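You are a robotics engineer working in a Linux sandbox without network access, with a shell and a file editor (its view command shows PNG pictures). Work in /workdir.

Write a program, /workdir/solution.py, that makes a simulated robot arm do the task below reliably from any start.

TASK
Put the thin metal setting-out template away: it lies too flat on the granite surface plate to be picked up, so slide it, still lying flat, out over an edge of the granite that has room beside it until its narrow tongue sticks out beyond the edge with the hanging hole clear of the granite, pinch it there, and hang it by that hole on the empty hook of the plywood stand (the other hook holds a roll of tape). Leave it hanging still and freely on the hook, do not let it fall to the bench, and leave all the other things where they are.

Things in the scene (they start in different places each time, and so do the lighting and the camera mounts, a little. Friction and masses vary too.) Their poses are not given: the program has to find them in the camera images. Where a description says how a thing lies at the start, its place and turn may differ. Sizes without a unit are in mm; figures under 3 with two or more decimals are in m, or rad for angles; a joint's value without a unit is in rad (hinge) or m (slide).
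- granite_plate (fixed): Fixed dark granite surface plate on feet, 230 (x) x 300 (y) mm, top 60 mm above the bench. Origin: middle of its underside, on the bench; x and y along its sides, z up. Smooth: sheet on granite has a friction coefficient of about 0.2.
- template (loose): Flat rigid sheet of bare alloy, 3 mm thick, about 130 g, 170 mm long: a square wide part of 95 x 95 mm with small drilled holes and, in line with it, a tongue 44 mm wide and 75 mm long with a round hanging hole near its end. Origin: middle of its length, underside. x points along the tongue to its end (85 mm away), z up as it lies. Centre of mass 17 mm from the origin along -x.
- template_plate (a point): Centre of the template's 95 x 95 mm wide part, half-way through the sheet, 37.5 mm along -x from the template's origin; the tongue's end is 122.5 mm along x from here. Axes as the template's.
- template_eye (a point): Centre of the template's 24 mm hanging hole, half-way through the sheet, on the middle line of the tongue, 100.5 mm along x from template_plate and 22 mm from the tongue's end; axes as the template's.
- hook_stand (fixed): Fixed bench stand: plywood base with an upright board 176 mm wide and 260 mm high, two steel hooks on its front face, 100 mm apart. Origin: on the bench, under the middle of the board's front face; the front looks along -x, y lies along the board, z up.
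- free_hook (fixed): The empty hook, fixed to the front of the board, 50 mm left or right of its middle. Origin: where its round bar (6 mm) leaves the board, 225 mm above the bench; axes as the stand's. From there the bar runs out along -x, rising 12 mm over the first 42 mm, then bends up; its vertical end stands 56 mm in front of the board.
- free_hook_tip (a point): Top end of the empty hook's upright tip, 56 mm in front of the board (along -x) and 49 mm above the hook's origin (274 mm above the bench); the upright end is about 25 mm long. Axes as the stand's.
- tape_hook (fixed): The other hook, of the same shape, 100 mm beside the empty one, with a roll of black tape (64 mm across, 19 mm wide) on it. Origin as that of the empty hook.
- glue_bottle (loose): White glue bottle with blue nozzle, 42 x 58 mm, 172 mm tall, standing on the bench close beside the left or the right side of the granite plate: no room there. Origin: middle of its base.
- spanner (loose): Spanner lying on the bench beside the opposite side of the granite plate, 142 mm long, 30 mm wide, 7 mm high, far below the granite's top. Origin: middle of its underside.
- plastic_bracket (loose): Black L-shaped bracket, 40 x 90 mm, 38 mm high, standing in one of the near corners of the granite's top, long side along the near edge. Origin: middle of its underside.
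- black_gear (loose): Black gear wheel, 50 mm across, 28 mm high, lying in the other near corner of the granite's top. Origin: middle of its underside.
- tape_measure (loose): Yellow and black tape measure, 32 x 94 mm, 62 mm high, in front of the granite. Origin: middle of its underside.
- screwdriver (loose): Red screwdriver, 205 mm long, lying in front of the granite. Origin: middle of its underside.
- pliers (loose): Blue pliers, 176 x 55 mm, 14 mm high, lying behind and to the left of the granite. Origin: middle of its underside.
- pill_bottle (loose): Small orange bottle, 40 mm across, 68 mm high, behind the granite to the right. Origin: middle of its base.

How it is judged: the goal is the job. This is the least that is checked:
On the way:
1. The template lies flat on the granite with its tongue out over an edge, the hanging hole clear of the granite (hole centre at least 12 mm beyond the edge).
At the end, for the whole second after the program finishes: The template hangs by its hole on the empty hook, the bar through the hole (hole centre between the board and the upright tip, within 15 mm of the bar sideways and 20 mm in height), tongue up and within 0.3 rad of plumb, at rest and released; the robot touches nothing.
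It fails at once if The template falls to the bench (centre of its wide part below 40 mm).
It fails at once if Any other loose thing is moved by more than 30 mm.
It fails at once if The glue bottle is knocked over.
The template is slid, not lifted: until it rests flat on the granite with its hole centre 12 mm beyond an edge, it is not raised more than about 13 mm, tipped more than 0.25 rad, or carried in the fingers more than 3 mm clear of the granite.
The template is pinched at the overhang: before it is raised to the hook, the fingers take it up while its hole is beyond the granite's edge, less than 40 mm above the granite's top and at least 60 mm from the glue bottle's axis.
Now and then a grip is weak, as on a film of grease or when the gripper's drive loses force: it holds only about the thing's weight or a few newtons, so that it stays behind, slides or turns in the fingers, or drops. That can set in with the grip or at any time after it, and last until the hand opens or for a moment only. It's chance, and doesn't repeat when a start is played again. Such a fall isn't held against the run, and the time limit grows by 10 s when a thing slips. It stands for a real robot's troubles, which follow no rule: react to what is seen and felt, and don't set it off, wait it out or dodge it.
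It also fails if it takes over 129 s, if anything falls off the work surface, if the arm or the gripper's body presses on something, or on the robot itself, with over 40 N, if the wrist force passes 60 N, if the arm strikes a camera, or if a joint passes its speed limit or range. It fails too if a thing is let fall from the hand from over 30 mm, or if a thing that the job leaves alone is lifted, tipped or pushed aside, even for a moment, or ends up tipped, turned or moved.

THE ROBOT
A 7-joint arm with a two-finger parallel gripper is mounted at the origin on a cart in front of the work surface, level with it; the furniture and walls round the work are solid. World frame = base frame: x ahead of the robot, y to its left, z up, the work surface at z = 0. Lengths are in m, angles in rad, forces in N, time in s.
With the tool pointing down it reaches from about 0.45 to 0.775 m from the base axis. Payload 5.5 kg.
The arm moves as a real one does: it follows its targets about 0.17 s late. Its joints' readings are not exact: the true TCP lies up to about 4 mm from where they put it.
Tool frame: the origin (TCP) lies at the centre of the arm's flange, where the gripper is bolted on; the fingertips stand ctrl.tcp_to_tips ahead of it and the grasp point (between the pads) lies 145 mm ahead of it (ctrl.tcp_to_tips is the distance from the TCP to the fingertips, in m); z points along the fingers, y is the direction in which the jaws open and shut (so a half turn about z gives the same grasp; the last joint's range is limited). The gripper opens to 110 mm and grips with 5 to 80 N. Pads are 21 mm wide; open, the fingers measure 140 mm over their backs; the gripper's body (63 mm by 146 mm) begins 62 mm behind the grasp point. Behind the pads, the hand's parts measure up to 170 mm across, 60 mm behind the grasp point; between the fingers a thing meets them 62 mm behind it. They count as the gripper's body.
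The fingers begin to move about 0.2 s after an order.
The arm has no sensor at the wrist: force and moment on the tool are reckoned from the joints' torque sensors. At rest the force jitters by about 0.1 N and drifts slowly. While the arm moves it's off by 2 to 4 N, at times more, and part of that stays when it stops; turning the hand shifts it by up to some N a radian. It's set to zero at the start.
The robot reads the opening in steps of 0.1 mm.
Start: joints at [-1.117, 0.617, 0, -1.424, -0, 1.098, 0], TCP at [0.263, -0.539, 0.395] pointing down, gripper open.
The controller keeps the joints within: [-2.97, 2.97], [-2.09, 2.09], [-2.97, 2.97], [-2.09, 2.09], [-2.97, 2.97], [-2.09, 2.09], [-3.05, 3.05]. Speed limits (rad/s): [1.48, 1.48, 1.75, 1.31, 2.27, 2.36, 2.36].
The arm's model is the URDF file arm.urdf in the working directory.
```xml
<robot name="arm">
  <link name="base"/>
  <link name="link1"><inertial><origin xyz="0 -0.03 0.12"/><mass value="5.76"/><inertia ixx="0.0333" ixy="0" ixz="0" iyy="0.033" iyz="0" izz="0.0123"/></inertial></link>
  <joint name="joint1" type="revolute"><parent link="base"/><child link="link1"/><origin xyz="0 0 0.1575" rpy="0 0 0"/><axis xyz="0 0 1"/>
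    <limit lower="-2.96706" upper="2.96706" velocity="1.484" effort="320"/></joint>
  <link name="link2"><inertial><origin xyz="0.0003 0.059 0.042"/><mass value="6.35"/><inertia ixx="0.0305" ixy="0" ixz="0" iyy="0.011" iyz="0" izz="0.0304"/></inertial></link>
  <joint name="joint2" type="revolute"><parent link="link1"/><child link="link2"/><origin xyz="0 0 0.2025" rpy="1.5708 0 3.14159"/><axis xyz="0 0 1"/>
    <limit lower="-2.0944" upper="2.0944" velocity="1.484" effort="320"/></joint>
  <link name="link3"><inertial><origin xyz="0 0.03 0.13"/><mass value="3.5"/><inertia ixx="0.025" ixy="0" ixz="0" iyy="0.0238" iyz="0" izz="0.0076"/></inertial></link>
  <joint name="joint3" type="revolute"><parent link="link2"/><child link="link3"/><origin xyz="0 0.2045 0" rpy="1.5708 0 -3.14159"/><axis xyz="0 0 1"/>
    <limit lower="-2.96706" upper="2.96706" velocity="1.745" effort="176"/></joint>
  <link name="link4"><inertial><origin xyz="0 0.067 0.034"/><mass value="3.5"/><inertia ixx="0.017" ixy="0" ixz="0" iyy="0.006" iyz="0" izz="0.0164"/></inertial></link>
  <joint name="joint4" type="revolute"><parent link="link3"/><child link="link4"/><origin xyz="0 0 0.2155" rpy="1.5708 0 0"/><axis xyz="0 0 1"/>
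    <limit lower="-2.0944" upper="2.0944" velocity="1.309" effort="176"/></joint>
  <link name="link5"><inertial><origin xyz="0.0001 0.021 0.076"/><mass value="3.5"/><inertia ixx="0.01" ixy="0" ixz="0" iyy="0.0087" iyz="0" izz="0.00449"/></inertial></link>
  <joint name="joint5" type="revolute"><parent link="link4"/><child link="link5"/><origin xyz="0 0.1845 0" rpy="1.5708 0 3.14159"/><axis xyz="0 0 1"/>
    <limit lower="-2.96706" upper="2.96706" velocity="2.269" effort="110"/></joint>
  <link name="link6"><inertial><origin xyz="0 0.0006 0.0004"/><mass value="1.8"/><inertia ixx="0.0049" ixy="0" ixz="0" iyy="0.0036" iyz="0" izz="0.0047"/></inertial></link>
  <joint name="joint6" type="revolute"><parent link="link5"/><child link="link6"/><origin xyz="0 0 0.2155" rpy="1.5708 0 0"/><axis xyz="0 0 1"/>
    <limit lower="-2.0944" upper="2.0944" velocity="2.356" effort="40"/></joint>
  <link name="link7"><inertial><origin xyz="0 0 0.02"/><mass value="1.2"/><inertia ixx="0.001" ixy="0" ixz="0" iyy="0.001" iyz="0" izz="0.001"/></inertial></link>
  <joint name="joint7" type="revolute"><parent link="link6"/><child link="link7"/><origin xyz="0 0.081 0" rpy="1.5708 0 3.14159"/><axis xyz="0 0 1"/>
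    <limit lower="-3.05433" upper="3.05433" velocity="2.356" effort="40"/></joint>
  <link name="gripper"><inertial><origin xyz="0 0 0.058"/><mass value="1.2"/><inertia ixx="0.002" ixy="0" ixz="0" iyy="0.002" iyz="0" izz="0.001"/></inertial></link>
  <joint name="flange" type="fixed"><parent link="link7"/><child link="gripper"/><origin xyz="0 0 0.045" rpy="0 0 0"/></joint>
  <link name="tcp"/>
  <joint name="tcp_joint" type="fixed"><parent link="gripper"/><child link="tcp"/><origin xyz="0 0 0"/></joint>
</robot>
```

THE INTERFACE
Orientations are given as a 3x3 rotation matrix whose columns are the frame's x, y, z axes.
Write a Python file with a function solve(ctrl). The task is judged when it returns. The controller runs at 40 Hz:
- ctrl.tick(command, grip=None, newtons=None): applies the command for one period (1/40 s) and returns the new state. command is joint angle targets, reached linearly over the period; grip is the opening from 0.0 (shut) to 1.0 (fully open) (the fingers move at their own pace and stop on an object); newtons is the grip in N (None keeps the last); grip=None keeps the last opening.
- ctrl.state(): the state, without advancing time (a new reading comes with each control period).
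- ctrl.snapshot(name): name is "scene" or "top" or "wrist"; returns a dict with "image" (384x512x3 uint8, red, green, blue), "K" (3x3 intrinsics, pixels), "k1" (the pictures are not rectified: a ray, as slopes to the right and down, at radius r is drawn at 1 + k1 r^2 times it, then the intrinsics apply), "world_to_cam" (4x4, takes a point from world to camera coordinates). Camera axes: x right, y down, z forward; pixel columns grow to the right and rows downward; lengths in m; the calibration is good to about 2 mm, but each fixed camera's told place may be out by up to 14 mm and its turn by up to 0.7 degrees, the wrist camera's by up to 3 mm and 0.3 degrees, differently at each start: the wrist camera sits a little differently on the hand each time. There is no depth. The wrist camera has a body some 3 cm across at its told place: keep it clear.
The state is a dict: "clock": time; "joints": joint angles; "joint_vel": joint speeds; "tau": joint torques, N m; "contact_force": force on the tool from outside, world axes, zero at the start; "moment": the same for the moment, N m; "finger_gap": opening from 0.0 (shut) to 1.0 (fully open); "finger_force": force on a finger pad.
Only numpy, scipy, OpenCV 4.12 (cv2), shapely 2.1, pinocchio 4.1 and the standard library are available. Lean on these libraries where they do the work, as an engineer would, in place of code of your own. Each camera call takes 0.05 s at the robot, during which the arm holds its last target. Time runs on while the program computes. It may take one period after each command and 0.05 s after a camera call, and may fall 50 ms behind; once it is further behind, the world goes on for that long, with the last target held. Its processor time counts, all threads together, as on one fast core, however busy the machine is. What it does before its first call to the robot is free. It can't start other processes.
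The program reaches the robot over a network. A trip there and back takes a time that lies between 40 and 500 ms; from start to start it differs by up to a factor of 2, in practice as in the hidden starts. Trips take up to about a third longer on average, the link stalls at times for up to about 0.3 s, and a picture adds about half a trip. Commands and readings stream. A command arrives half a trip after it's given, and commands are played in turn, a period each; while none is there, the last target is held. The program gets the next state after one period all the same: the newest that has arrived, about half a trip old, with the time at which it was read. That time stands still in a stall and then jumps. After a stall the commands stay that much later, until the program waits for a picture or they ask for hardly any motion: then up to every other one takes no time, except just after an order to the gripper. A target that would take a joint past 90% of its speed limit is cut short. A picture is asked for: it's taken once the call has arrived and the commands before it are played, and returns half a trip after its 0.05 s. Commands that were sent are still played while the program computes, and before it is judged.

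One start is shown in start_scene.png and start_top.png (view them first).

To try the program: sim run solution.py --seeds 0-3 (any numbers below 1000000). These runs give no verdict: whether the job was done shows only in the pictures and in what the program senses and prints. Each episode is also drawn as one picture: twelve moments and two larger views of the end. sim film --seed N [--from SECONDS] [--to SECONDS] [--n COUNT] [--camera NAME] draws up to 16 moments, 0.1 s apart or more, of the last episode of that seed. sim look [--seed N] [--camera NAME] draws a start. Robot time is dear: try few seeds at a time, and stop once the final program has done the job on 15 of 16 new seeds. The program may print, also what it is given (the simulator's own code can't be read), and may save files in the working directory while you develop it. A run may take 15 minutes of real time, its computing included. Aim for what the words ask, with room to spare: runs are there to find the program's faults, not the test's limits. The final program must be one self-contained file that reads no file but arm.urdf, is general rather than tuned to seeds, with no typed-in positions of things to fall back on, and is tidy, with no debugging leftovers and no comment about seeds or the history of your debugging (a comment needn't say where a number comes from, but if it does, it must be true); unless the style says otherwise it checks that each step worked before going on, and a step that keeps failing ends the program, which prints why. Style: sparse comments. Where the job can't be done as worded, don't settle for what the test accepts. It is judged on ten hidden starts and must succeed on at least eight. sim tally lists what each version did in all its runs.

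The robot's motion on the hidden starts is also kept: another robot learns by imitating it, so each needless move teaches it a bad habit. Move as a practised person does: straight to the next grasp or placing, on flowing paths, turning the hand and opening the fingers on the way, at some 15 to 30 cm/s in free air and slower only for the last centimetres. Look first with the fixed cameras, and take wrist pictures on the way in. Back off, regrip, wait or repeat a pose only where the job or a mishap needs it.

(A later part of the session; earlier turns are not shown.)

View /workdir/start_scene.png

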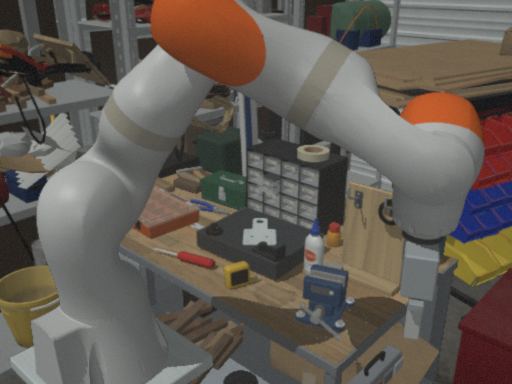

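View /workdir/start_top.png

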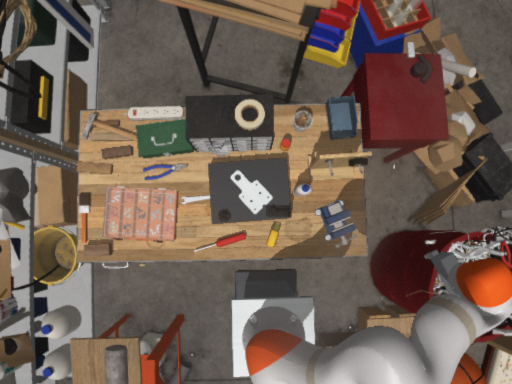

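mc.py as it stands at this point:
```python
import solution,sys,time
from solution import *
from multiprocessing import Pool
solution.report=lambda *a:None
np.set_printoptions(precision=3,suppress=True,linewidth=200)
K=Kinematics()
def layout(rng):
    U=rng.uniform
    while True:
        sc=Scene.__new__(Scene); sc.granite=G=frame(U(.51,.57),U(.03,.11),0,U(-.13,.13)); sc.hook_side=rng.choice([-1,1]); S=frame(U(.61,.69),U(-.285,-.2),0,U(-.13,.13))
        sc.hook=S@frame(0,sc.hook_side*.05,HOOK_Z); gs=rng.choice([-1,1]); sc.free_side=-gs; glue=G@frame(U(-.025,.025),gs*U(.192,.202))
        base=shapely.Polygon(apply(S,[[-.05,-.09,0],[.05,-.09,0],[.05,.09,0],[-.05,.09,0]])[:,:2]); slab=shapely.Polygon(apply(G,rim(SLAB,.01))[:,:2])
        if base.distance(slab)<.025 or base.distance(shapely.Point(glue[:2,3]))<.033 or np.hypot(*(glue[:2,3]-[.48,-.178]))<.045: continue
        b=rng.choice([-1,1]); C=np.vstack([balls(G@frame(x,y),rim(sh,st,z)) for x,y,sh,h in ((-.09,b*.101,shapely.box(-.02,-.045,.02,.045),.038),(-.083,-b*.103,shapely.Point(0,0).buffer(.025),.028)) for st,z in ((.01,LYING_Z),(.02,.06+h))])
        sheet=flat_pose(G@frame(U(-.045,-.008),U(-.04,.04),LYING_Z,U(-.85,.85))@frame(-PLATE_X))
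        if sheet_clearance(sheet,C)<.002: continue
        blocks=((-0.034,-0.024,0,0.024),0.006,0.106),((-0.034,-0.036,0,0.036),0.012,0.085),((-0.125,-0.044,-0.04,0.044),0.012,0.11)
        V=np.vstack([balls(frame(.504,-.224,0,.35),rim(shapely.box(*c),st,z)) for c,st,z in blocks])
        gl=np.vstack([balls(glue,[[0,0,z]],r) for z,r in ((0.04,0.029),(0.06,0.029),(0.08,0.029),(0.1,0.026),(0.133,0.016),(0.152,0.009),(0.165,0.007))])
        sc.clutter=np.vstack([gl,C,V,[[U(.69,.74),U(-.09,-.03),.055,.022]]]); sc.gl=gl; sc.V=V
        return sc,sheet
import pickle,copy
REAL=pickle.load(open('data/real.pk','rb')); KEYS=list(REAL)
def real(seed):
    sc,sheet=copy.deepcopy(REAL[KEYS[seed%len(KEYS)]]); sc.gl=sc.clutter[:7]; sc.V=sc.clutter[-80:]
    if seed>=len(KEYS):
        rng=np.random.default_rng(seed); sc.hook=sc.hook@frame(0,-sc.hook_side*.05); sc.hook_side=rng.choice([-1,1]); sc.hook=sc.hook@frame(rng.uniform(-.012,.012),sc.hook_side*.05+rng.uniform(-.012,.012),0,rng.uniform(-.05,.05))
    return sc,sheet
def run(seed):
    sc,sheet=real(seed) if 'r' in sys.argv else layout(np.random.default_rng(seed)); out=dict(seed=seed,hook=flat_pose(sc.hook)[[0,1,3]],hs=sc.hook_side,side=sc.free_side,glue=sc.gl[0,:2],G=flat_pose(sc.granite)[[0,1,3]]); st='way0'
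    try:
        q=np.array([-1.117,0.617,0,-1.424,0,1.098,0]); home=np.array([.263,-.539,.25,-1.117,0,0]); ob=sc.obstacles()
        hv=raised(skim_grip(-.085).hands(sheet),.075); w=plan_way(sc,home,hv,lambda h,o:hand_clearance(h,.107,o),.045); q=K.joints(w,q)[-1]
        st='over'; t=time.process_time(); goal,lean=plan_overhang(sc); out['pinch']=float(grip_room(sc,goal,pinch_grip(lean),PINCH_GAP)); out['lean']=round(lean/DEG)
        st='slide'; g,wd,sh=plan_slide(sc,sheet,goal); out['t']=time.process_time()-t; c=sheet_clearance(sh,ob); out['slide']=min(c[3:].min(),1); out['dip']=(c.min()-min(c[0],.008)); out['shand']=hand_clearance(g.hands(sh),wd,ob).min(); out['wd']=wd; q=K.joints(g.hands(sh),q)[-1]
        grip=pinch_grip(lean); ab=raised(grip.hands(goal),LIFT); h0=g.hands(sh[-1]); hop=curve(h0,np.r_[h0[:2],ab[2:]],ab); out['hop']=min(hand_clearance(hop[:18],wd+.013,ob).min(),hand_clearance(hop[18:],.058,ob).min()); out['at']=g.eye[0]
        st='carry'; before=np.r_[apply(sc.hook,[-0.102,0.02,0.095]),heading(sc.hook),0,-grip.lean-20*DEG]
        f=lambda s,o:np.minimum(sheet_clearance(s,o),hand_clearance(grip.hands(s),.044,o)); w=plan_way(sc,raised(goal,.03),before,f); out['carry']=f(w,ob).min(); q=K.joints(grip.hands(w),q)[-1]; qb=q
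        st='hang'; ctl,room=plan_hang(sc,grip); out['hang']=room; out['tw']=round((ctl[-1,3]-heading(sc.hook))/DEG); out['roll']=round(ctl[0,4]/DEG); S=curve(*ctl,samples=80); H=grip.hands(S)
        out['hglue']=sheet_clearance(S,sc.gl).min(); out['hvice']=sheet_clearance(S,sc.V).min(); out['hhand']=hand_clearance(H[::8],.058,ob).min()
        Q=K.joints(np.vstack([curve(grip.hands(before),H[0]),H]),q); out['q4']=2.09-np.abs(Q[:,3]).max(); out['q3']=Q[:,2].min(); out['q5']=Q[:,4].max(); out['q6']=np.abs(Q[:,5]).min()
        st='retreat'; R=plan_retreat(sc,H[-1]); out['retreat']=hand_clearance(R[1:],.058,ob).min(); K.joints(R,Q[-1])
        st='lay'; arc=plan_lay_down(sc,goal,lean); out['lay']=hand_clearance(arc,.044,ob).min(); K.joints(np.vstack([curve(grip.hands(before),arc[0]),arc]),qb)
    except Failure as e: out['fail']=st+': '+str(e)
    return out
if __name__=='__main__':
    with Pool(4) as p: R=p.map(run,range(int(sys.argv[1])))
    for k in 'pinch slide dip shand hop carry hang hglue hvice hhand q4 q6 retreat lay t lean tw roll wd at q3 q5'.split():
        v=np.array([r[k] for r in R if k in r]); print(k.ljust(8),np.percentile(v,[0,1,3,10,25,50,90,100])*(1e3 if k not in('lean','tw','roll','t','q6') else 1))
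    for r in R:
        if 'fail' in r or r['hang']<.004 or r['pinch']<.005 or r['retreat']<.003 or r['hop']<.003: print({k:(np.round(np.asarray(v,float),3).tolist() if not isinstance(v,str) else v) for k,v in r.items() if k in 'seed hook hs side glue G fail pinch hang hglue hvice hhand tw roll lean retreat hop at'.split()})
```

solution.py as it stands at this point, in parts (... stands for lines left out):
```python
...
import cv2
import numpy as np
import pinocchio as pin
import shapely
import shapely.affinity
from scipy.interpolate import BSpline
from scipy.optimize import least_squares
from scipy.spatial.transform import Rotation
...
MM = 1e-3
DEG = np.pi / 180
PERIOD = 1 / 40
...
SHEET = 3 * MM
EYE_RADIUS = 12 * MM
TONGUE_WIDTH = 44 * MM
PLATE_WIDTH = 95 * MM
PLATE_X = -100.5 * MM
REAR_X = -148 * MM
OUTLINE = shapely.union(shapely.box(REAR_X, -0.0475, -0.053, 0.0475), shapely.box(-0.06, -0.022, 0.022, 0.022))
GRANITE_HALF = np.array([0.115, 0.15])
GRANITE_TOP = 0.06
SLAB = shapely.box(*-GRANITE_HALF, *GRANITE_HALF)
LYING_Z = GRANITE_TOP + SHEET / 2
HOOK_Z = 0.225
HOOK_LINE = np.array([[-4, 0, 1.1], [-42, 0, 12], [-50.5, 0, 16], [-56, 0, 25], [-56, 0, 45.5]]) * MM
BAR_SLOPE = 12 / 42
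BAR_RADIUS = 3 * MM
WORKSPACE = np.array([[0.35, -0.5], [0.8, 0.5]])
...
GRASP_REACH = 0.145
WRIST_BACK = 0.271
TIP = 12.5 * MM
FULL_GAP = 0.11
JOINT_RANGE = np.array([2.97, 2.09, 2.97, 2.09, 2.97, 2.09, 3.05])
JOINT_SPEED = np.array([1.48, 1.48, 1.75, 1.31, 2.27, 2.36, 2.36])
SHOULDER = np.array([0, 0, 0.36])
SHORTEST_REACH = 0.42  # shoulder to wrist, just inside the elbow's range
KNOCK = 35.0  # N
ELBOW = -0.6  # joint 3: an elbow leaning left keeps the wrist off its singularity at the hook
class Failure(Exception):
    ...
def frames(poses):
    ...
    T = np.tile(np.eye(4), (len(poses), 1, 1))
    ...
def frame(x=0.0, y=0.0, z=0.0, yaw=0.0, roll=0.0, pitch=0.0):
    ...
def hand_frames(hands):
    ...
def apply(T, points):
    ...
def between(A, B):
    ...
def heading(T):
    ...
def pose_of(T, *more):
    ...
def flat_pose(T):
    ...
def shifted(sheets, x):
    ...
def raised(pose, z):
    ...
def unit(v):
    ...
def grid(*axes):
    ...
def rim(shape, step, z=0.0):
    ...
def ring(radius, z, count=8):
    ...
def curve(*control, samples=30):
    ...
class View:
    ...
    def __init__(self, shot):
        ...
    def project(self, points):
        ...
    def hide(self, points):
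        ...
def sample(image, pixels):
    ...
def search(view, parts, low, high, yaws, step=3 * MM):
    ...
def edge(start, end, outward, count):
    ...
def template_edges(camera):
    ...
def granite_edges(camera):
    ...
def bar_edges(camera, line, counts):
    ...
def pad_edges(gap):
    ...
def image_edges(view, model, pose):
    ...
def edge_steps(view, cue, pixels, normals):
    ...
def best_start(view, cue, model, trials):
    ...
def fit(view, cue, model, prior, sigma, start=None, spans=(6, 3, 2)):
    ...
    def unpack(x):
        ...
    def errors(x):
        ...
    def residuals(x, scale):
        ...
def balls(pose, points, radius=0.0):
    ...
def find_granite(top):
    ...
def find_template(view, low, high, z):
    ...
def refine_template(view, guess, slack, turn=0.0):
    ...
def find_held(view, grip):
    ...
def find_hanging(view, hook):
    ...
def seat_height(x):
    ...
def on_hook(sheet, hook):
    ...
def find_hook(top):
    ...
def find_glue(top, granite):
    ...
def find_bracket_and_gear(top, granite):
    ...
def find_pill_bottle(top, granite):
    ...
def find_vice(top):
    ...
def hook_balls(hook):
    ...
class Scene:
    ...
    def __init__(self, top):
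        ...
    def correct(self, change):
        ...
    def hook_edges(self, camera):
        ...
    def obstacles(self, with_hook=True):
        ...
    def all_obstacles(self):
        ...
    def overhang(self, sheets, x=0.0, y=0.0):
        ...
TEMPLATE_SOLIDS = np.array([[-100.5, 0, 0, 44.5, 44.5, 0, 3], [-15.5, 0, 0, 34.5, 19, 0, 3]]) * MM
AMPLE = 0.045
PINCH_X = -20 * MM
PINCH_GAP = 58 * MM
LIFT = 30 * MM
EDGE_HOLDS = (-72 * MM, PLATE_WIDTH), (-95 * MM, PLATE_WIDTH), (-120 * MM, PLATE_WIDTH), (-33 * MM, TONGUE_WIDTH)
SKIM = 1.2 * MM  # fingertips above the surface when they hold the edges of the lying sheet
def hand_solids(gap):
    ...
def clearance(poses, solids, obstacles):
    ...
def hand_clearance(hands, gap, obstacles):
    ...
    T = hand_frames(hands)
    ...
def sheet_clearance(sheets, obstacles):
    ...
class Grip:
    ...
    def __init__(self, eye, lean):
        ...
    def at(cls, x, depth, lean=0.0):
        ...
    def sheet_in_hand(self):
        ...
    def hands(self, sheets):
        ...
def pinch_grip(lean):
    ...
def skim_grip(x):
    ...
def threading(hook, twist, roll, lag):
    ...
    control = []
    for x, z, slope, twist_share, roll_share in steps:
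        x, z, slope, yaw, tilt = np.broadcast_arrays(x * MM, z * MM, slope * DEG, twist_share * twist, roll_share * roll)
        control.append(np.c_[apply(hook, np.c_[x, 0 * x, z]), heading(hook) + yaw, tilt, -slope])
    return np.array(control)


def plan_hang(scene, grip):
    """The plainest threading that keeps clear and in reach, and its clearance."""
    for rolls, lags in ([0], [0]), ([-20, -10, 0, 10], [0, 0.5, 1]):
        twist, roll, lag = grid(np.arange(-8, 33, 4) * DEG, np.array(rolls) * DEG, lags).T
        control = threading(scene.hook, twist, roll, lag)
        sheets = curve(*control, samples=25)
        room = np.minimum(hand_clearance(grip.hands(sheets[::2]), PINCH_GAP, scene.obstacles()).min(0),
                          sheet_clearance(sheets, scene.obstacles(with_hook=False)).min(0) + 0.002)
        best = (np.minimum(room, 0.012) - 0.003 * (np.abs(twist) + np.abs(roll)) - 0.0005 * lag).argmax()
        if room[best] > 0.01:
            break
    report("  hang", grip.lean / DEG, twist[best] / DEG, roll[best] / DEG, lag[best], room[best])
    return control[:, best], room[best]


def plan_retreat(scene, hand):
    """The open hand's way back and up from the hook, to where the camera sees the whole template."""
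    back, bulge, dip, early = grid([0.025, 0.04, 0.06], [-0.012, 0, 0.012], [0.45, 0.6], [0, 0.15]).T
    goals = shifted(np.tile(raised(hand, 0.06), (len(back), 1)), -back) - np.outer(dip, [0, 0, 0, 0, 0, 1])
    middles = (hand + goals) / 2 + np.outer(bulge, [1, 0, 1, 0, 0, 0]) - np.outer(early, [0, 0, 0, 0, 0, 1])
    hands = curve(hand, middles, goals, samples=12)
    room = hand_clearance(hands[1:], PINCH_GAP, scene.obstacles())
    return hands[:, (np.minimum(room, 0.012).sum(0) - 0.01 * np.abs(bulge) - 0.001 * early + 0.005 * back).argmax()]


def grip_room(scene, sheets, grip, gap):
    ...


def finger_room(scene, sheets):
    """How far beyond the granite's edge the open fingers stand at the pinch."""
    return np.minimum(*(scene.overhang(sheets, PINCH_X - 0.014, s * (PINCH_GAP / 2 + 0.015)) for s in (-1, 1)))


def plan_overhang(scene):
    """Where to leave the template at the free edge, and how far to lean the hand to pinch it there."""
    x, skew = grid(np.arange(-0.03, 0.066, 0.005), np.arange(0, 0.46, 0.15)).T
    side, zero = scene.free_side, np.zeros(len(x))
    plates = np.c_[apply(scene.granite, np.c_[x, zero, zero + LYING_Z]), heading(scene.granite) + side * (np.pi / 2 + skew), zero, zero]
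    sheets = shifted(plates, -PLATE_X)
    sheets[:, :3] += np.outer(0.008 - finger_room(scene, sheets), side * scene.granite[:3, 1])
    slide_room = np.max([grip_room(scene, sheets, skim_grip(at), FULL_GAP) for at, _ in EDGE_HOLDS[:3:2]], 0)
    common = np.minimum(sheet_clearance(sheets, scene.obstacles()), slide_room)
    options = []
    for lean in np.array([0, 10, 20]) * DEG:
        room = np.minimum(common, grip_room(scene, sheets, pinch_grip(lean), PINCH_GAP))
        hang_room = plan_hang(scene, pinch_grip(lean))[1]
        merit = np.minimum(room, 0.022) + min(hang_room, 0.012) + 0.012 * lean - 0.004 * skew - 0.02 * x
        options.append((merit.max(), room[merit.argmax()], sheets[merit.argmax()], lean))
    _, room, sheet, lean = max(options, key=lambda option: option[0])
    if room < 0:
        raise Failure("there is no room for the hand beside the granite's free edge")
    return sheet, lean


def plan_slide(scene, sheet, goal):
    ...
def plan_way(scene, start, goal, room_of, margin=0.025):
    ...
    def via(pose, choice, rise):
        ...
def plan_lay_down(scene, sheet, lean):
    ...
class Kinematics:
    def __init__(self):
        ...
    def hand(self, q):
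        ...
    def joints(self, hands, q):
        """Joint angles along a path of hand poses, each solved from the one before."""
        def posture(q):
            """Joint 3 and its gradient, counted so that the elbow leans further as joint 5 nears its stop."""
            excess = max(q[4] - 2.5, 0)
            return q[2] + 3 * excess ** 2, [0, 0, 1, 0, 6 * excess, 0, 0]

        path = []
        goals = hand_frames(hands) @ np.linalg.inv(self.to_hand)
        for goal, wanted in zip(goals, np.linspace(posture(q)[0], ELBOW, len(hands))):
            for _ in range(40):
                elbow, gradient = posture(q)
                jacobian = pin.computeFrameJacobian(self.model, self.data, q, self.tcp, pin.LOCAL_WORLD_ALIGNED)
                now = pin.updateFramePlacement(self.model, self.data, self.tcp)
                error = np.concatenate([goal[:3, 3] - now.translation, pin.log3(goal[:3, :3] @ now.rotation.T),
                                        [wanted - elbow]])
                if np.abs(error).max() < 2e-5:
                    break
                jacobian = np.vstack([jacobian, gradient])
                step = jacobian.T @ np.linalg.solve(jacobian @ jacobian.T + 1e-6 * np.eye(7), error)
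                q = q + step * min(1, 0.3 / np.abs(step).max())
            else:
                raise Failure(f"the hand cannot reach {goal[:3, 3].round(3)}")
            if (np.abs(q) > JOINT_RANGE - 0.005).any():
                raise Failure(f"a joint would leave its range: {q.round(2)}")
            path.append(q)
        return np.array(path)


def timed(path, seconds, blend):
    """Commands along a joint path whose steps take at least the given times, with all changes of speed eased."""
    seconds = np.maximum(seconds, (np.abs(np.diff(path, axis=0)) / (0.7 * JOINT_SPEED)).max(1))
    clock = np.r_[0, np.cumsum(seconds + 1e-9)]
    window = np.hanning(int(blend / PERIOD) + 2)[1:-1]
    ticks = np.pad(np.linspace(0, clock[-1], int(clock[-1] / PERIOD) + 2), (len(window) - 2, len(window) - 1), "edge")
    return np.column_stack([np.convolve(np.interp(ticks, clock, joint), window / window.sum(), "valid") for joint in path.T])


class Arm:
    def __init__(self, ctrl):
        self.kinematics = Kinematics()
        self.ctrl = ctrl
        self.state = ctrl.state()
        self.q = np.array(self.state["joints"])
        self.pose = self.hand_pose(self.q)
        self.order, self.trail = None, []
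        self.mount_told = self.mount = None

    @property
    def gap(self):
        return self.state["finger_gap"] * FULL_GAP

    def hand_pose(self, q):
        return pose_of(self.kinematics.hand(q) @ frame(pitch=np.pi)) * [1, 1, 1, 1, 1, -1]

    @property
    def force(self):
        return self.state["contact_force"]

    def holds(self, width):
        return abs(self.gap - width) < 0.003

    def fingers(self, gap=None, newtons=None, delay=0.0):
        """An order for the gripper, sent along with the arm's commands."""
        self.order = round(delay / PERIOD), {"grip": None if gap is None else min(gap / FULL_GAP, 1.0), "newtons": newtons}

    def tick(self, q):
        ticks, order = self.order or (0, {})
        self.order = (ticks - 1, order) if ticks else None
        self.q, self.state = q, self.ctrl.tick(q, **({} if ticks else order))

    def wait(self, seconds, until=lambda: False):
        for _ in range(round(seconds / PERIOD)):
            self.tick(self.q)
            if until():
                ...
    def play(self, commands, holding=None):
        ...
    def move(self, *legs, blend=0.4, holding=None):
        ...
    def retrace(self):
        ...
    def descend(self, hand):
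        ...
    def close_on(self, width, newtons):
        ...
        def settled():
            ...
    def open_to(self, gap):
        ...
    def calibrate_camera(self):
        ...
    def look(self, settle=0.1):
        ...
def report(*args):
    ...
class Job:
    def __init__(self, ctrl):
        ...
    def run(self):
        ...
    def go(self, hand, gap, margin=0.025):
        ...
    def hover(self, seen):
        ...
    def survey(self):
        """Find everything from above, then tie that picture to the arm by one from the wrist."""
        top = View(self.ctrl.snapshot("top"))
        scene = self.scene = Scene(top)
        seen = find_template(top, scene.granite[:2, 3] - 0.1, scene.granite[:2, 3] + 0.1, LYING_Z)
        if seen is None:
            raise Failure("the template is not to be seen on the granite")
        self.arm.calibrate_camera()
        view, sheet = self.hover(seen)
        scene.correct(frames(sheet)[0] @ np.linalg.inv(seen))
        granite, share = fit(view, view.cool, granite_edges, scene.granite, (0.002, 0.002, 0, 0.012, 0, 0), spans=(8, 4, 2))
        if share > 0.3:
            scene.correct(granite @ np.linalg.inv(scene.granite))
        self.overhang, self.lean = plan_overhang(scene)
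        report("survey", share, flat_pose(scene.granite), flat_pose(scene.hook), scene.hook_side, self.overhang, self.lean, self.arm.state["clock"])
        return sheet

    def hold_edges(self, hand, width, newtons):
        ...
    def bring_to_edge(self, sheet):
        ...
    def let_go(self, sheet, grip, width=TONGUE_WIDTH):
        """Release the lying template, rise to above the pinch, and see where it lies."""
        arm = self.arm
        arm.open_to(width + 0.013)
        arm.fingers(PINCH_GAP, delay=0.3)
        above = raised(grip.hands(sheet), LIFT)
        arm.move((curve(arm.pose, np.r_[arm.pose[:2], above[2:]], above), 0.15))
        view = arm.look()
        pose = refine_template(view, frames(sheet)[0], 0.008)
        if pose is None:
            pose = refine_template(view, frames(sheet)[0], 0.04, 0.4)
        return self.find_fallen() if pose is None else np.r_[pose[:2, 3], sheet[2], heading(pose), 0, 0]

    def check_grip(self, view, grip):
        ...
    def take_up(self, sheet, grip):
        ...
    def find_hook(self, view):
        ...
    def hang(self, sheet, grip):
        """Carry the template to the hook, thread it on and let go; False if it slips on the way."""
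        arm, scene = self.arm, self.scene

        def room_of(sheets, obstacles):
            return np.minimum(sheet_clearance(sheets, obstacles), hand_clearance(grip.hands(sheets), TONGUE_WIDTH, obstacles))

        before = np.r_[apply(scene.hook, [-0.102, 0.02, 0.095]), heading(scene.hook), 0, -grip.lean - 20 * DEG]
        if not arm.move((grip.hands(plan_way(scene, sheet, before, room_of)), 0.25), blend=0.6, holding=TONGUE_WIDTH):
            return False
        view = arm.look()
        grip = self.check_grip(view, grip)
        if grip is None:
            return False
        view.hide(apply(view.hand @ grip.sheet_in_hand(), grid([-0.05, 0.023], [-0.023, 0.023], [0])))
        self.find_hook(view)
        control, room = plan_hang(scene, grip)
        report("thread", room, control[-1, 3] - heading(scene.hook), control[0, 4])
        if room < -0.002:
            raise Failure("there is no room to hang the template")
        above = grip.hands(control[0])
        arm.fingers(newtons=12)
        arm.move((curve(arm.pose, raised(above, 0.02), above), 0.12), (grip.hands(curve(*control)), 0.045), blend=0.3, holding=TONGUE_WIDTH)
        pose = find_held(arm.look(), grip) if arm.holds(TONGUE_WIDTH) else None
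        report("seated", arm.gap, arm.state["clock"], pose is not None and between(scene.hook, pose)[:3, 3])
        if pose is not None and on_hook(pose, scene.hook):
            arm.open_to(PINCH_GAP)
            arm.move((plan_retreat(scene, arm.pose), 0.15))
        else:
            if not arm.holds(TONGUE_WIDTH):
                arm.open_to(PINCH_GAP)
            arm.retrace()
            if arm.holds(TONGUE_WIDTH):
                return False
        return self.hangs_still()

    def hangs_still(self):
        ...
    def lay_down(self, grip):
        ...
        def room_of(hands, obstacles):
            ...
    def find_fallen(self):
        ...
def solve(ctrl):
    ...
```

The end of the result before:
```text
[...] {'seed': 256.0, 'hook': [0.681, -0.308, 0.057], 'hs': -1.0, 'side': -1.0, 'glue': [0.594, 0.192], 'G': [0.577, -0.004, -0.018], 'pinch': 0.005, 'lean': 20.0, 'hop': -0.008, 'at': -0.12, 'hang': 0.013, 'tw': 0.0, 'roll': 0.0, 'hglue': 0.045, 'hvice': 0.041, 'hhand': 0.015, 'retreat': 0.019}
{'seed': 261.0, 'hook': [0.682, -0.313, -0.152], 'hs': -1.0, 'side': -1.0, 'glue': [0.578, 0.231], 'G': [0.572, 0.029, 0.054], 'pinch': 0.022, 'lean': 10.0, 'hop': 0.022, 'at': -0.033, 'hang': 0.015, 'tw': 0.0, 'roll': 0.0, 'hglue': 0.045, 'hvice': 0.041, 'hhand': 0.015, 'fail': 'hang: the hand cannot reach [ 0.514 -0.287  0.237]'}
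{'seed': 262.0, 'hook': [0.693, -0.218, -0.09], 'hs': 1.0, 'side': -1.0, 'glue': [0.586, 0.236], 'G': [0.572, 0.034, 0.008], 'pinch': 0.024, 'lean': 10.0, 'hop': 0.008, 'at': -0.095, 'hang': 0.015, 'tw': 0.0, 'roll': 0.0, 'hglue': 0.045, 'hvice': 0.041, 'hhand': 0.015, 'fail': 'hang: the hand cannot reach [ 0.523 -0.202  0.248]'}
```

```bash
cd /workdir && python - <<'EOF'
s=open('solution.py').read()
a=s.index("        def posture(q):"); b=s.index("            else:\n                raise Failure(f\"the hand cannot reach")
s=s[:a]+'''        path = []
        goals = hand_frames(hands) @ np.linalg.inv(self.to_hand)
        for goal, elbow in zip(goals, np.linspace(q[2], ELBOW, len(hands))):
            q = np.r_[q[:2], elbow, q[3:]]
            for _ in range(40):
                jacobian = pin.computeFrameJacobian(self.model, self.data, q, self.tcp, pin.LOCAL_WORLD_ALIGNED)
                jacobian[:, 2] = 0
                now = pin.updateFramePlacement(self.model, self.data, self.tcp)
                error = np.concatenate([goal[:3, 3] - now.translation, pin.log3(goal[:3, :3] @ now.rotation.T)])
                if np.abs(error).max() < 2e-5:
                    break
                step = jacobian.T @ np.linalg.solve(jacobian @ jacobian.T + 1e-6 * np.eye(6), error)
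                q += step * min(1, 0.3 / np.abs(step).max())
'''+s[b:]
open('solution.py','w').write(s)
EOF
cat > t18.py <<'EOF'
from mc import *
solution.JOINT_RANGE=JOINT_RANGE+1
for seed in (156,208,22,21,25):
  sc,sheet=real(seed)
  for lean in (0,20):
    grip=pinch_grip(lean*DEG); ctl,room=plan_hang(sc,grip); H=grip.hands(curve(*ctl,samples=20))
    for el in (-.3,-.45,-.6,-.8):
        solution.ELBOW=el; q=np.array([-1.117,0.617,el,-1.424,0,1.098,0]); home=np.array([.263,-.539,.25,-1.117,0,0])
        Q=K.joints(np.vstack([curve(home,H[0]),H]),q)[30:]; print(seed,lean,el,Q[-1],'min q6',Q[:,5].min().round(2),'q5',Q[::4,4])
    solution.ELBOW=-.6
EOF
python t18.py
```

```text
156 0 -0.3 [-0.196  0.994 -0.3   -1.978  2.94   1.416 -2.858] min q6 0.3 q5 [1.074 1.595 2.478 2.792 2.901]
156 0 -0.45 [-0.069  1.036 -0.45  -1.978  2.997  1.437 -2.737] min q6 0.36 q5 [1.182 1.629 2.432 2.796 2.942]
156 0 -0.6 [ 0.055  1.1   -0.6   -1.978  3.061  1.452 -2.604] min q6 0.43 q5 [1.276 1.663 2.395 2.804 2.989]
156 0 -0.8 [ 0.214  1.223 -0.8   -1.978  3.159  1.458 -2.403] min q6 0.53 q5 [1.389 1.711 2.359 2.826 3.064]
156 20 -0.3 [-0.196  0.769 -0.3   -1.992  2.741  0.885 -2.77 ] min q6 0.3 q5 [0.349 0.444 1.086 2.424 2.68 ]
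156 20 -0.45 [-0.076  0.803 -0.45  -1.992  2.729  0.924 -2.657] min q6 0.37 q5 [0.467 0.579 1.209 2.374 2.656]
156 20 -0.6 [ 0.042  0.853 -0.6   -1.992  2.722  0.966 -2.539] min q6 0.44 q5 [0.587 0.711 1.313 2.336 2.637]
156 20 -0.8 [ 0.191  0.952 -0.8   -1.992  2.723  1.032 -2.364] min q6 0.56 q5 [0.751 0.887 1.434 2.304 2.623]
208 0 -0.3 [-0.205  1.004 -0.3   -1.926  2.887  1.392 -2.84 ] min q6 0.34 q5 [1.072 1.521 2.382 2.729 2.846]
208 0 -0.45 [-0.081  1.046 -0.45  -1.926  2.944  1.419 -2.721] min q6 0.41 q5 [1.18  1.572 2.347 2.736 2.889]
208 0 -0.6 [ 0.04   1.107 -0.6   -1.926  3.01   1.44  -2.592] min q6 0.48 q5 [1.274 1.619 2.321 2.749 2.938]
208 0 -0.8 [ 0.194  1.227 -0.8   -1.926  3.112  1.456 -2.397] min q6 0.58 q5 [1.39  1.681 2.302 2.778 3.017]
208 20 -0.3 [-0.203  0.788 -0.3   -1.939  2.672  0.874 -2.729] min q6 0.34 q5 [0.372 0.468 1.072 2.323 2.605]
208 20 -0.45 [-0.084  0.822 -0.45  -1.939  2.665  0.918 -2.62 ] min q6 0.41 q5 [0.492 0.603 1.195 2.288 2.586]
208 20 -0.6 [ 0.031  0.872 -0.6   -1.939  2.664  0.966 -2.505] min q6 0.49 q5 [0.613 0.735 1.3   2.263 2.575]
208 20 -0.8 [ 0.176  0.97  -0.8   -1.939  2.674  1.039 -2.337] min q6 0.6 q5 [0.779 0.91  1.426 2.249 2.572]
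22 0 -0.3 [-0.296  0.994 -0.3   -1.97   2.507  1.545 -2.823] min q6 0.54 q5 [1.186 1.472 2.021 2.342 2.464]
22 0 -0.45 [-0.169  1.036 -0.45  -1.97   2.582  1.613 -2.723] min q6 0.6 q5 [1.254 1.519 2.032 2.373 2.524]
22 0 -0.6 [-0.045  1.099 -0.6   -1.97   2.672  1.678 -2.608] min q6 0.66 q5 [1.32  1.566 2.048 2.413 2.597]
22 0 -0.8 [ 0.113  1.222 -0.8   -1.97   2.821  1.755 -2.422] min q6 0.76 q5 [1.408 1.632 2.08  2.484 2.721]
22 20 -0.3 [-0.242  0.759 -0.3   -2.022  2.401  1.024 -2.702] min q6 0.48 q5 [0.449 0.579 1.21  2.08  2.333]
22 20 -0.45 [-0.12   0.792 -0.45  -2.022  2.416  1.088 -2.62 ] min q6 0.55 q5 [0.552 0.692 1.291 2.082 2.341]
22 20 -0.6 [-0.001  0.843 -0.6   -2.022  2.438  1.157 -2.531] min q6 0.62 q5 [0.657 0.804 1.366 2.091 2.355]
22 20 -0.8 [ 0.15   0.942 -0.8   -2.022  2.483  1.259 -2.397] min q6 0.72 q5 [0.803 0.955 1.463 2.113 2.388]
21 0 -0.3 [-0.383  0.984 -0.3   -1.992  2.184  1.655 -2.848] min q6 0.79 q5 [1.16  1.346 1.732 2.018 2.135]
21 0 -0.45 [-0.255  1.026 -0.45  -1.992  2.266  1.751 -2.774] min q6 0.85 q5 [1.214 1.395 1.766 2.064 2.204]
21 0 -0.6 [-0.13   1.09  -0.6   -1.992  2.366  1.848 -2.682] min q6 0.91 q5 [1.27  1.446 1.804 2.12  2.288]
21 0 -0.8 [ 0.03   1.213 -0.8   -1.992  2.541  1.976 -2.517] min q6 1.01 q5 [1.349 1.518 1.864 2.215 2.434]
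21 20 -0.3 [-0.355  0.749 -0.3   -2.03   1.994  1.2   -2.676] min q6 0.61 q5 [0.493 0.642 1.214 1.772 1.932]
21 20 -0.45 [-0.233  0.782 -0.45  -2.03   2.034  1.287 -2.633] min q6 0.66 q5 [0.579 0.735 1.279 1.803 1.968]
21 20 -0.6 [-0.114  0.832 -0.6   -2.03   2.082  1.379 -2.583] min q6 0.72 q5 [0.667 0.829 1.342 1.837 2.01 ]
21 20 -0.8 [ 0.037  0.93  -0.8   -2.03   2.163  1.516 -2.498] min q6 0.81 q5 [0.793 0.958 1.427 1.892 2.079]
25 0 -0.3 [-0.45   1.006 -0.3   -1.912  2.552  1.492 -2.797] min q6 0.53 q5 [1.162 1.451 2.038 2.381 2.508]
25 0 -0.45 [-0.327  1.047 -0.45  -1.912  2.626  1.554 -2.695] min q6 0.59 q5 [1.239 1.506 2.049 2.411 2.567]
25 0 -0.6 [-0.206  1.109 -0.6   -1.912  2.711  1.613 -2.581] min q6 0.66 q5 [1.313 1.56  2.066 2.45  2.637]
25 0 -0.8 [-0.054  1.227 -0.8   -1.912  2.852  1.681 -2.4  ] min q6 0.76 q5 [1.411 1.633 2.099 2.519 2.755]
25 20 -0.3 [-0.398  0.782 -0.3   -1.958  2.432  0.976 -2.674] min q6 0.47 q5 [0.442 0.561 1.166 2.088 2.36 ]
25 20 -0.45 [-0.279  0.815 -0.45  -1.958  2.445  1.038 -2.587] min q6 0.54 q5 [0.552 0.682 1.259 2.09  2.366]
25 20 -0.6 [-0.163  0.865 -0.6   -1.958  2.466  1.105 -2.495] min q6 0.61 q5 [0.664 0.801 1.345 2.099 2.379]
25 20 -0.8 [-0.017  0.963 -0.8   -1.958  2.509  1.202 -2.357] min q6 0.72 q5 [0.818 0.959 1.453 2.123 2.411]
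```

```bash
cd /workdir && cat > t19.py <<'EOF'
from mc import *
names=['fL','fR','body','cam','l7','wrist']
for seed in (44,25,74,30,234,203):
    sc,sheet=real(seed); ob=sc.obstacles(); n=len(sc.clutter)
    groups=dict(clutter=sc.clutter,board=ob[n:n+144],hook2=ob[n+144:n+153],tape=ob[n+153:n+165],wall=ob[n+165:-9],hook=ob[-9:])
    goal,lean=plan_overhang(sc); g,wd,sh=plan_slide(sc,sheet,goal); grip=pinch_grip(lean)
    ab=raised(grip.hands(goal),LIFT); h0=g.hands(sh[-1]); hop=curve(h0,np.r_[h0[:2],ab[2:]],ab,samples=10)
    print(seed,flat_pose(between(sc.granite,frames(goal)[0])),hand_clearance(hop,.108,ob)*1e3,hand_clearance(hop,.058,ob)*1e3)
    i=hand_clearance(hop,.108,ob).argmin(); H=hand_frames(hop[i])
    print(sorted((round(clearance(H,hand_solids(.108)[j:j+1],o)[0]*1e3),names[j],gn) for j in range(6) for gn,o in groups.items())[:3])
EOF
python t19.py
```

```text
44 [-0.019 -0.208  0.062 -2.021  0.     0.   ] [ 14.962   4.217  -1.38  -12.422 -19.644 -19.644 -19.644 -17.669  -8.723  -1.157] [17.788 10.504  1.182 -8.644 -8.644 -8.644 -8.644 -8.592 -5.288  7.841]
[(-20, 'body', 'tape'), (-1, 'body', 'board'), (0, 'l7', 'hook2')]
25 [-0.039 -0.208  0.061 -2.021  0.     0.   ] [16.246 14.828 12.568 11.172  3.056 -0.697 -1.232 -1.653  9.991  5.153] [33.319 32.42  29.881 26.785 24.495 24.303 23.347 22.441 18.349 15.274]
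[(-2, 'fR', 'clutter'), (16, 'body', 'hook2'), (20, 'body', 'tape')]
74 [-0.039 -0.208  0.061 -2.021  0.     0.   ] [13.199 11.465  8.49   6.516  2.748 -5.353 -1.947 -5.59   6.806  3.947] [29.292 28.861 26.027 22.492 19.838 19.647 18.691 18.691 15.65  13.309]
[(-6, 'fR', 'clutter'), (11, 'body', 'tape'), (13, 'body', 'hook2')]
30 [-0.01  -0.203  0.061 -1.871  0.     0.   ] [ 8.763  8.506  8.506  8.506  8.048  3.264  2.596  2.596  2.596 10.154] [32.7   32.948 31.928 30.208 28.628 27.666 27.596 27.596 27.596 29.29 ]
[(3, 'fR', 'clutter'), (45, 'body', 'board'), (45, 'body', 'clutter')]
234 [-0.024 -0.208  0.061 -2.021  0.     0.   ] [13.785 12.61  11.623 11.54   6.578  1.086  1.086 -5.632 -2.62   7.792] [35.194 34.181 31.853 25.748 21.108 20.313 16.418 15.632 15.632 13.982]
[(-6, 'fR', 'clutter'), (9, 'body', 'tape'), (15, 'body', 'hook2')]
203 [-0.024 -0.208  0.062 -2.021  0.     0.   ] [ 22.883  13.168   6.989  -6.138 -10.712 -10.712 -10.712 -10.712  -5.601   2.128] [28.691 21.464 10.581  1.553  0.288  0.288  0.288  0.288 -2.828  6.84 ]
[(-11, 'body', 'tape'), (8, 'body', 'board'), (9, 'body', 'hook2')]
```

```bash
cd /workdir && python - <<'EOF'
s=open('solution.py').read()
def rep(old,new):
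    global s
    assert s.count(old)==1,(s.count(old),old)
    s=s.replace(old,new)
a=s.index("def plan_hang("); b=s.index("def plan_retreat(")
s=s[:a]+'''def plan_hang(scene, grip, reaches):
    """The plainest threading that keeps clear and in reach, and its clearance."""
    for rolls, lags in ([0], [0]), ([-20, -10, 0, 10], [0, 0.5, 1]):
        twist, roll, lag = grid(np.arange(-8, 33, 4) * DEG, np.array(rolls) * DEG, lags).T
        control = threading(scene.hook, twist, roll, lag)
        sheets = curve(*control, samples=25)
        hands = grip.hands(sheets[::2])
        room = np.minimum(hand_clearance(hands, PINCH_GAP, scene.obstacles()).min(0),
                          sheet_clearance(sheets, scene.obstacles(with_hook=False)).min(0) + 0.002)
        merit = np.minimum(room, 0.012) - 0.003 * (np.abs(twist) + np.abs(roll)) - 0.0005 * lag
        best = next((i for i in np.argsort(-merit)[:12] if reaches(hands[::2, i])), None)
        if best is not None and room[best] > 0.01:
            break
    if best is None:
        return None, -1.0
    report("  hang", grip.lean / DEG, twist[best] / DEG, roll[best] / DEG, lag[best], room[best])
    return control[:, best], room[best]


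def plan_hop(scene, start, goal):
    """From a hold on the lying template straight up, then across to above the pinch."""
    up = np.r_[start[:2], goal[2:]]
    hands = curve(start, up, (up + goal) / 2 - np.outer([0, 0.015, 0.03], [1, 0, 0, 0, 0, 0]), goal)
    return hands[:, np.minimum(hand_clearance(hands, PINCH_GAP, scene.obstacles()).min(0), 0.008).argmax()]


'''+s[b:]
rep("def plan_overhang(scene):","def plan_overhang(scene, reaches):")
rep("plan_hang(scene, pinch_grip(lean))[1]","plan_hang(scene, pinch_grip(lean), reaches)[1]")
rep("plan_overhang(scene)\n        report","plan_overhang(scene, self.arm.reaches)\n        report")
rep('''        control, room = plan_hang(scene, grip)
        report("thread", room, control[-1, 3] - heading(scene.hook), control[0, 4])
''','''        control, room = plan_hang(scene, grip, arm.reaches)
''')
rep('''        arm.fingers(PINCH_GAP, delay=0.3)
        above = raised(grip.hands(sheet), LIFT)
        arm.move((curve(arm.pose, np.r_[arm.pose[:2], above[2:]], above), 0.15))
''','''        arm.fingers(PINCH_GAP, delay=0.25)
        arm.move((plan_hop(self.scene, arm.pose, raised(grip.hands(sheet), LIFT)), 0.15))
''')
rep('''    @property
    def force(self):
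        return self.state["contact_force"]

    def holds(self, width):
        return abs(self.gap - width) < 0.003
''','''    def holds(self, width):
        return abs(self.gap - width) < 0.003

    def reaches(self, hands):
        """Whether the arm could go through these poses with some range to spare in each joint."""
        try:
            path = self.kinematics.joints(np.vstack([curve(self.pose, hands[0], samples=4), hands]), self.q)
        except Failure:
            return False
        return (np.abs(path) < JOINT_RANGE - 0.015).all()
''')
rep('''    def hand_pose(self, q):''','''    @property
    def force(self):
        return self.state["contact_force"]

    def hand_pose(self, q):''')
open('solution.py','w').write(s)
m=open('mc.py').read()
m=m.replace("plan_overhang(sc)","plan_overhang(sc,mk(hv,q))").replace("plan_hang(sc,grip)","plan_hang(sc,grip,mk(grip.hands(before),q))")
m=m.replace("def run(seed):","def mk(p,q):\n    a=Arm.__new__(Arm); a.kinematics=K; a.pose=p; a.q=q; return a.reaches\ndef run(seed):")
m=m.replace("hop=curve(h0,np.r_[h0[:2],ab[2:]],ab)","hop=plan_hop(sc,h0,ab)").replace("hop[:18]","hop[:9]").replace("hop[18:]","hop[9:]")
open('mc.py','w').write(m)
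EOF
OMP_NUM_THREADS=1 OPENBLAS_NUM_THREADS=1 python mc.py 265 r
```

```text
pinch    [ 1.471  5.019  9.266 15.4   20.785 24.214 45.    45.   ]
slide    [ 4.562  6.843  7.279 12.503 14.581 15.779 20.355 26.762]
dip      [-3.438  0.     0.     0.     0.     4.772  9.832 18.762]
shand    [ 8.429 10.294 12.114 13.48  15.889 18.128 27.731 31.385]
hop      [-17.315  -6.481   5.647  10.343  14.307  17.084  23.2    27.477]
carry    [-1.628 -0.178  7.034 12.971 21.054 25.366 39.788 45.   ]
hang     [ 5.222  7.606  9.389 10.285 11.805 13.339 13.556 15.808]
hglue    [ 5.483  8.16   8.921 21.647 45.    45.    45.    45.   ]
hvice    [ 2.929  6.991  8.292 12.851 18.42  28.714 44.059 45.   ]
hhand    [ 7.626  9.269 10.021 10.907 12.848 14.564 15.056 16.987]
q4       [ 22.319  23.466  25.371  30.971  45.687 113.871 285.271 390.973]
q6       [0.134 0.182 0.243 0.428 0.54  0.629 0.768 0.905]
retreat  [-1000.       10.018    11.345    14.47     17.684    19.319    19.319    21.145]
lay      [-22.609 -17.145   0.206  10.379  15.384  23.069  45.     45.   ]
t        [0.076 0.079 0.08  0.081 0.085 0.09  0.229 0.399]
lean     [ 0.  0.  0.  0. 20. 20. 20. 20.]
tw       [-4.  0.  0.  0.  0.  0. 16. 24.]
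roll     [-20. -20. -20.  -6.   0.   0.   0.  10.]
wd       [44. 44. 44. 95. 95. 95. 95. 95.]
at       [-120. -120. -120. -120. -120.  -95.  -72.  -33.]
q3       [-600. -600. -600. -600. -600. -600. -600. -600.]
q5       [1999.64  2107.427 2198.814 2254.729 2320.924 2428.104 2689.634 2946.02 ]
{'seed': 21.0, 'hook': [0.621, -0.135, 0.02], 'hs': 1.0, 'side': -1.0, 'glue': [0.582, 0.314], 'G': [0.548, 0.115, -0.091], 'pinch': 0.013, 'lean': 10.0, 'hop': 0.013, 'at': -0.12, 'hang': 0.009, 'tw': 20.0, 'roll': 10.0, 'hglue': 0.045, 'hvice': 0.02, 'hhand': 0.009, 'retreat': -1.0}
{'seed': 44.0, 'hook': [0.669, -0.32, 0.06], 'hs': -1.0, 'side': -1.0, 'glue': [0.594, 0.192], 'G': [0.577, -0.004, -0.018], 'pinch': 0.005, 'lean': 20.0, 'hop': -0.016, 'at': -0.12, 'hang': 0.013, 'tw': 0.0, 'roll': 0.0, 'hglue': 0.045, 'hvice': 0.044, 'hhand': 0.015, 'retreat': 0.019}
{'seed': 97.0, 'hook': [0.668, -0.32, 0.108], 'hs': -1.0, 'side': -1.0, 'glue': [0.594, 0.192], 'G': [0.577, -0.004, -0.018], 'pinch': 0.005, 'lean': 20.0, 'hop': -0.017, 'at': -0.12, 'hang': 0.013, 'tw': 0.0, 'roll': 0.0, 'hglue': 0.045, 'hvice': 0.045, 'hhand': 0.015, 'retreat': 0.019}
{'seed': 150.0, 'hook': [0.673, -0.213, 0.043], 'hs': 1.0, 'side': -1.0, 'glue': [0.594, 0.192], 'G': [0.577, -0.004, -0.018], 'pinch': 0.005, 'lean': 20.0, 'hop': -0.001, 'at': -0.12, 'hang': 0.013, 'tw': 0.0, 'roll': 0.0, 'hglue': 0.045, 'hvice': 0.031, 'hhand': 0.015, 'retreat': 0.019}
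{'seed': 190.0, 'hook': [0.651, -0.311, -0.085], 'hs': -1.0, 'side': -1.0, 'glue': [0.56, 0.229], 'G': [0.566, 0.035, 0.08], 'pinch': 0.001, 'lean': 20.0, 'hop': 0.001, 'at': -0.033, 'hang': 0.013, 'tw': 0.0, 'roll': 0.0, 'hglue': 0.045, 'hvice': 0.02, 'hhand': 0.015, 'retreat': 0.019}
{'seed': 203.0, 'hook': [0.666, -0.331, 0.033], 'hs': -1.0, 'side': -1.0, 'glue': [0.594, 0.192], 'G': [0.577, -0.004, -0.018], 'pinch': 0.005, 'lean': 20.0, 'hop': -0.009, 'at': -0.12, 'hang': 0.013, 'tw': 0.0, 'roll': 0.0, 'hglue': 0.045, 'hvice': 0.045, 'hhand': 0.015, 'retreat': 0.019}
{'seed': 205.0, 'hook': [0.637, -0.17, -0.051], 'hs': 1.0, 'side': -1.0, 'glue': [0.588, 0.262], 'G': [0.556, 0.062, -0.04], 'pinch': 0.011, 'lean': 20.0, 'hop': 0.002, 'at': -0.12, 'hang': 0.01, 'tw': 16.0, 'roll': 0.0, 'hglue': 0.045, 'hvice': 0.017, 'hhand': 0.01, 'retreat': 0.014}
{'seed': 256.0, 'hook': [0.681, -0.308, 0.057], 'hs': -1.0, 'side': -1.0, 'glue': [0.594, 0.192], 'G': [0.577, -0.004, -0.018], 'pinch': 0.005, 'lean': 20.0, 'hop': -0.005, 'at': -0.12, 'hang': 0.013, 'tw': 0.0, 'roll': 0.0, 'hglue': 0.045, 'hvice': 0.041, 'hhand': 0.015, 'retreat': 0.019}
```

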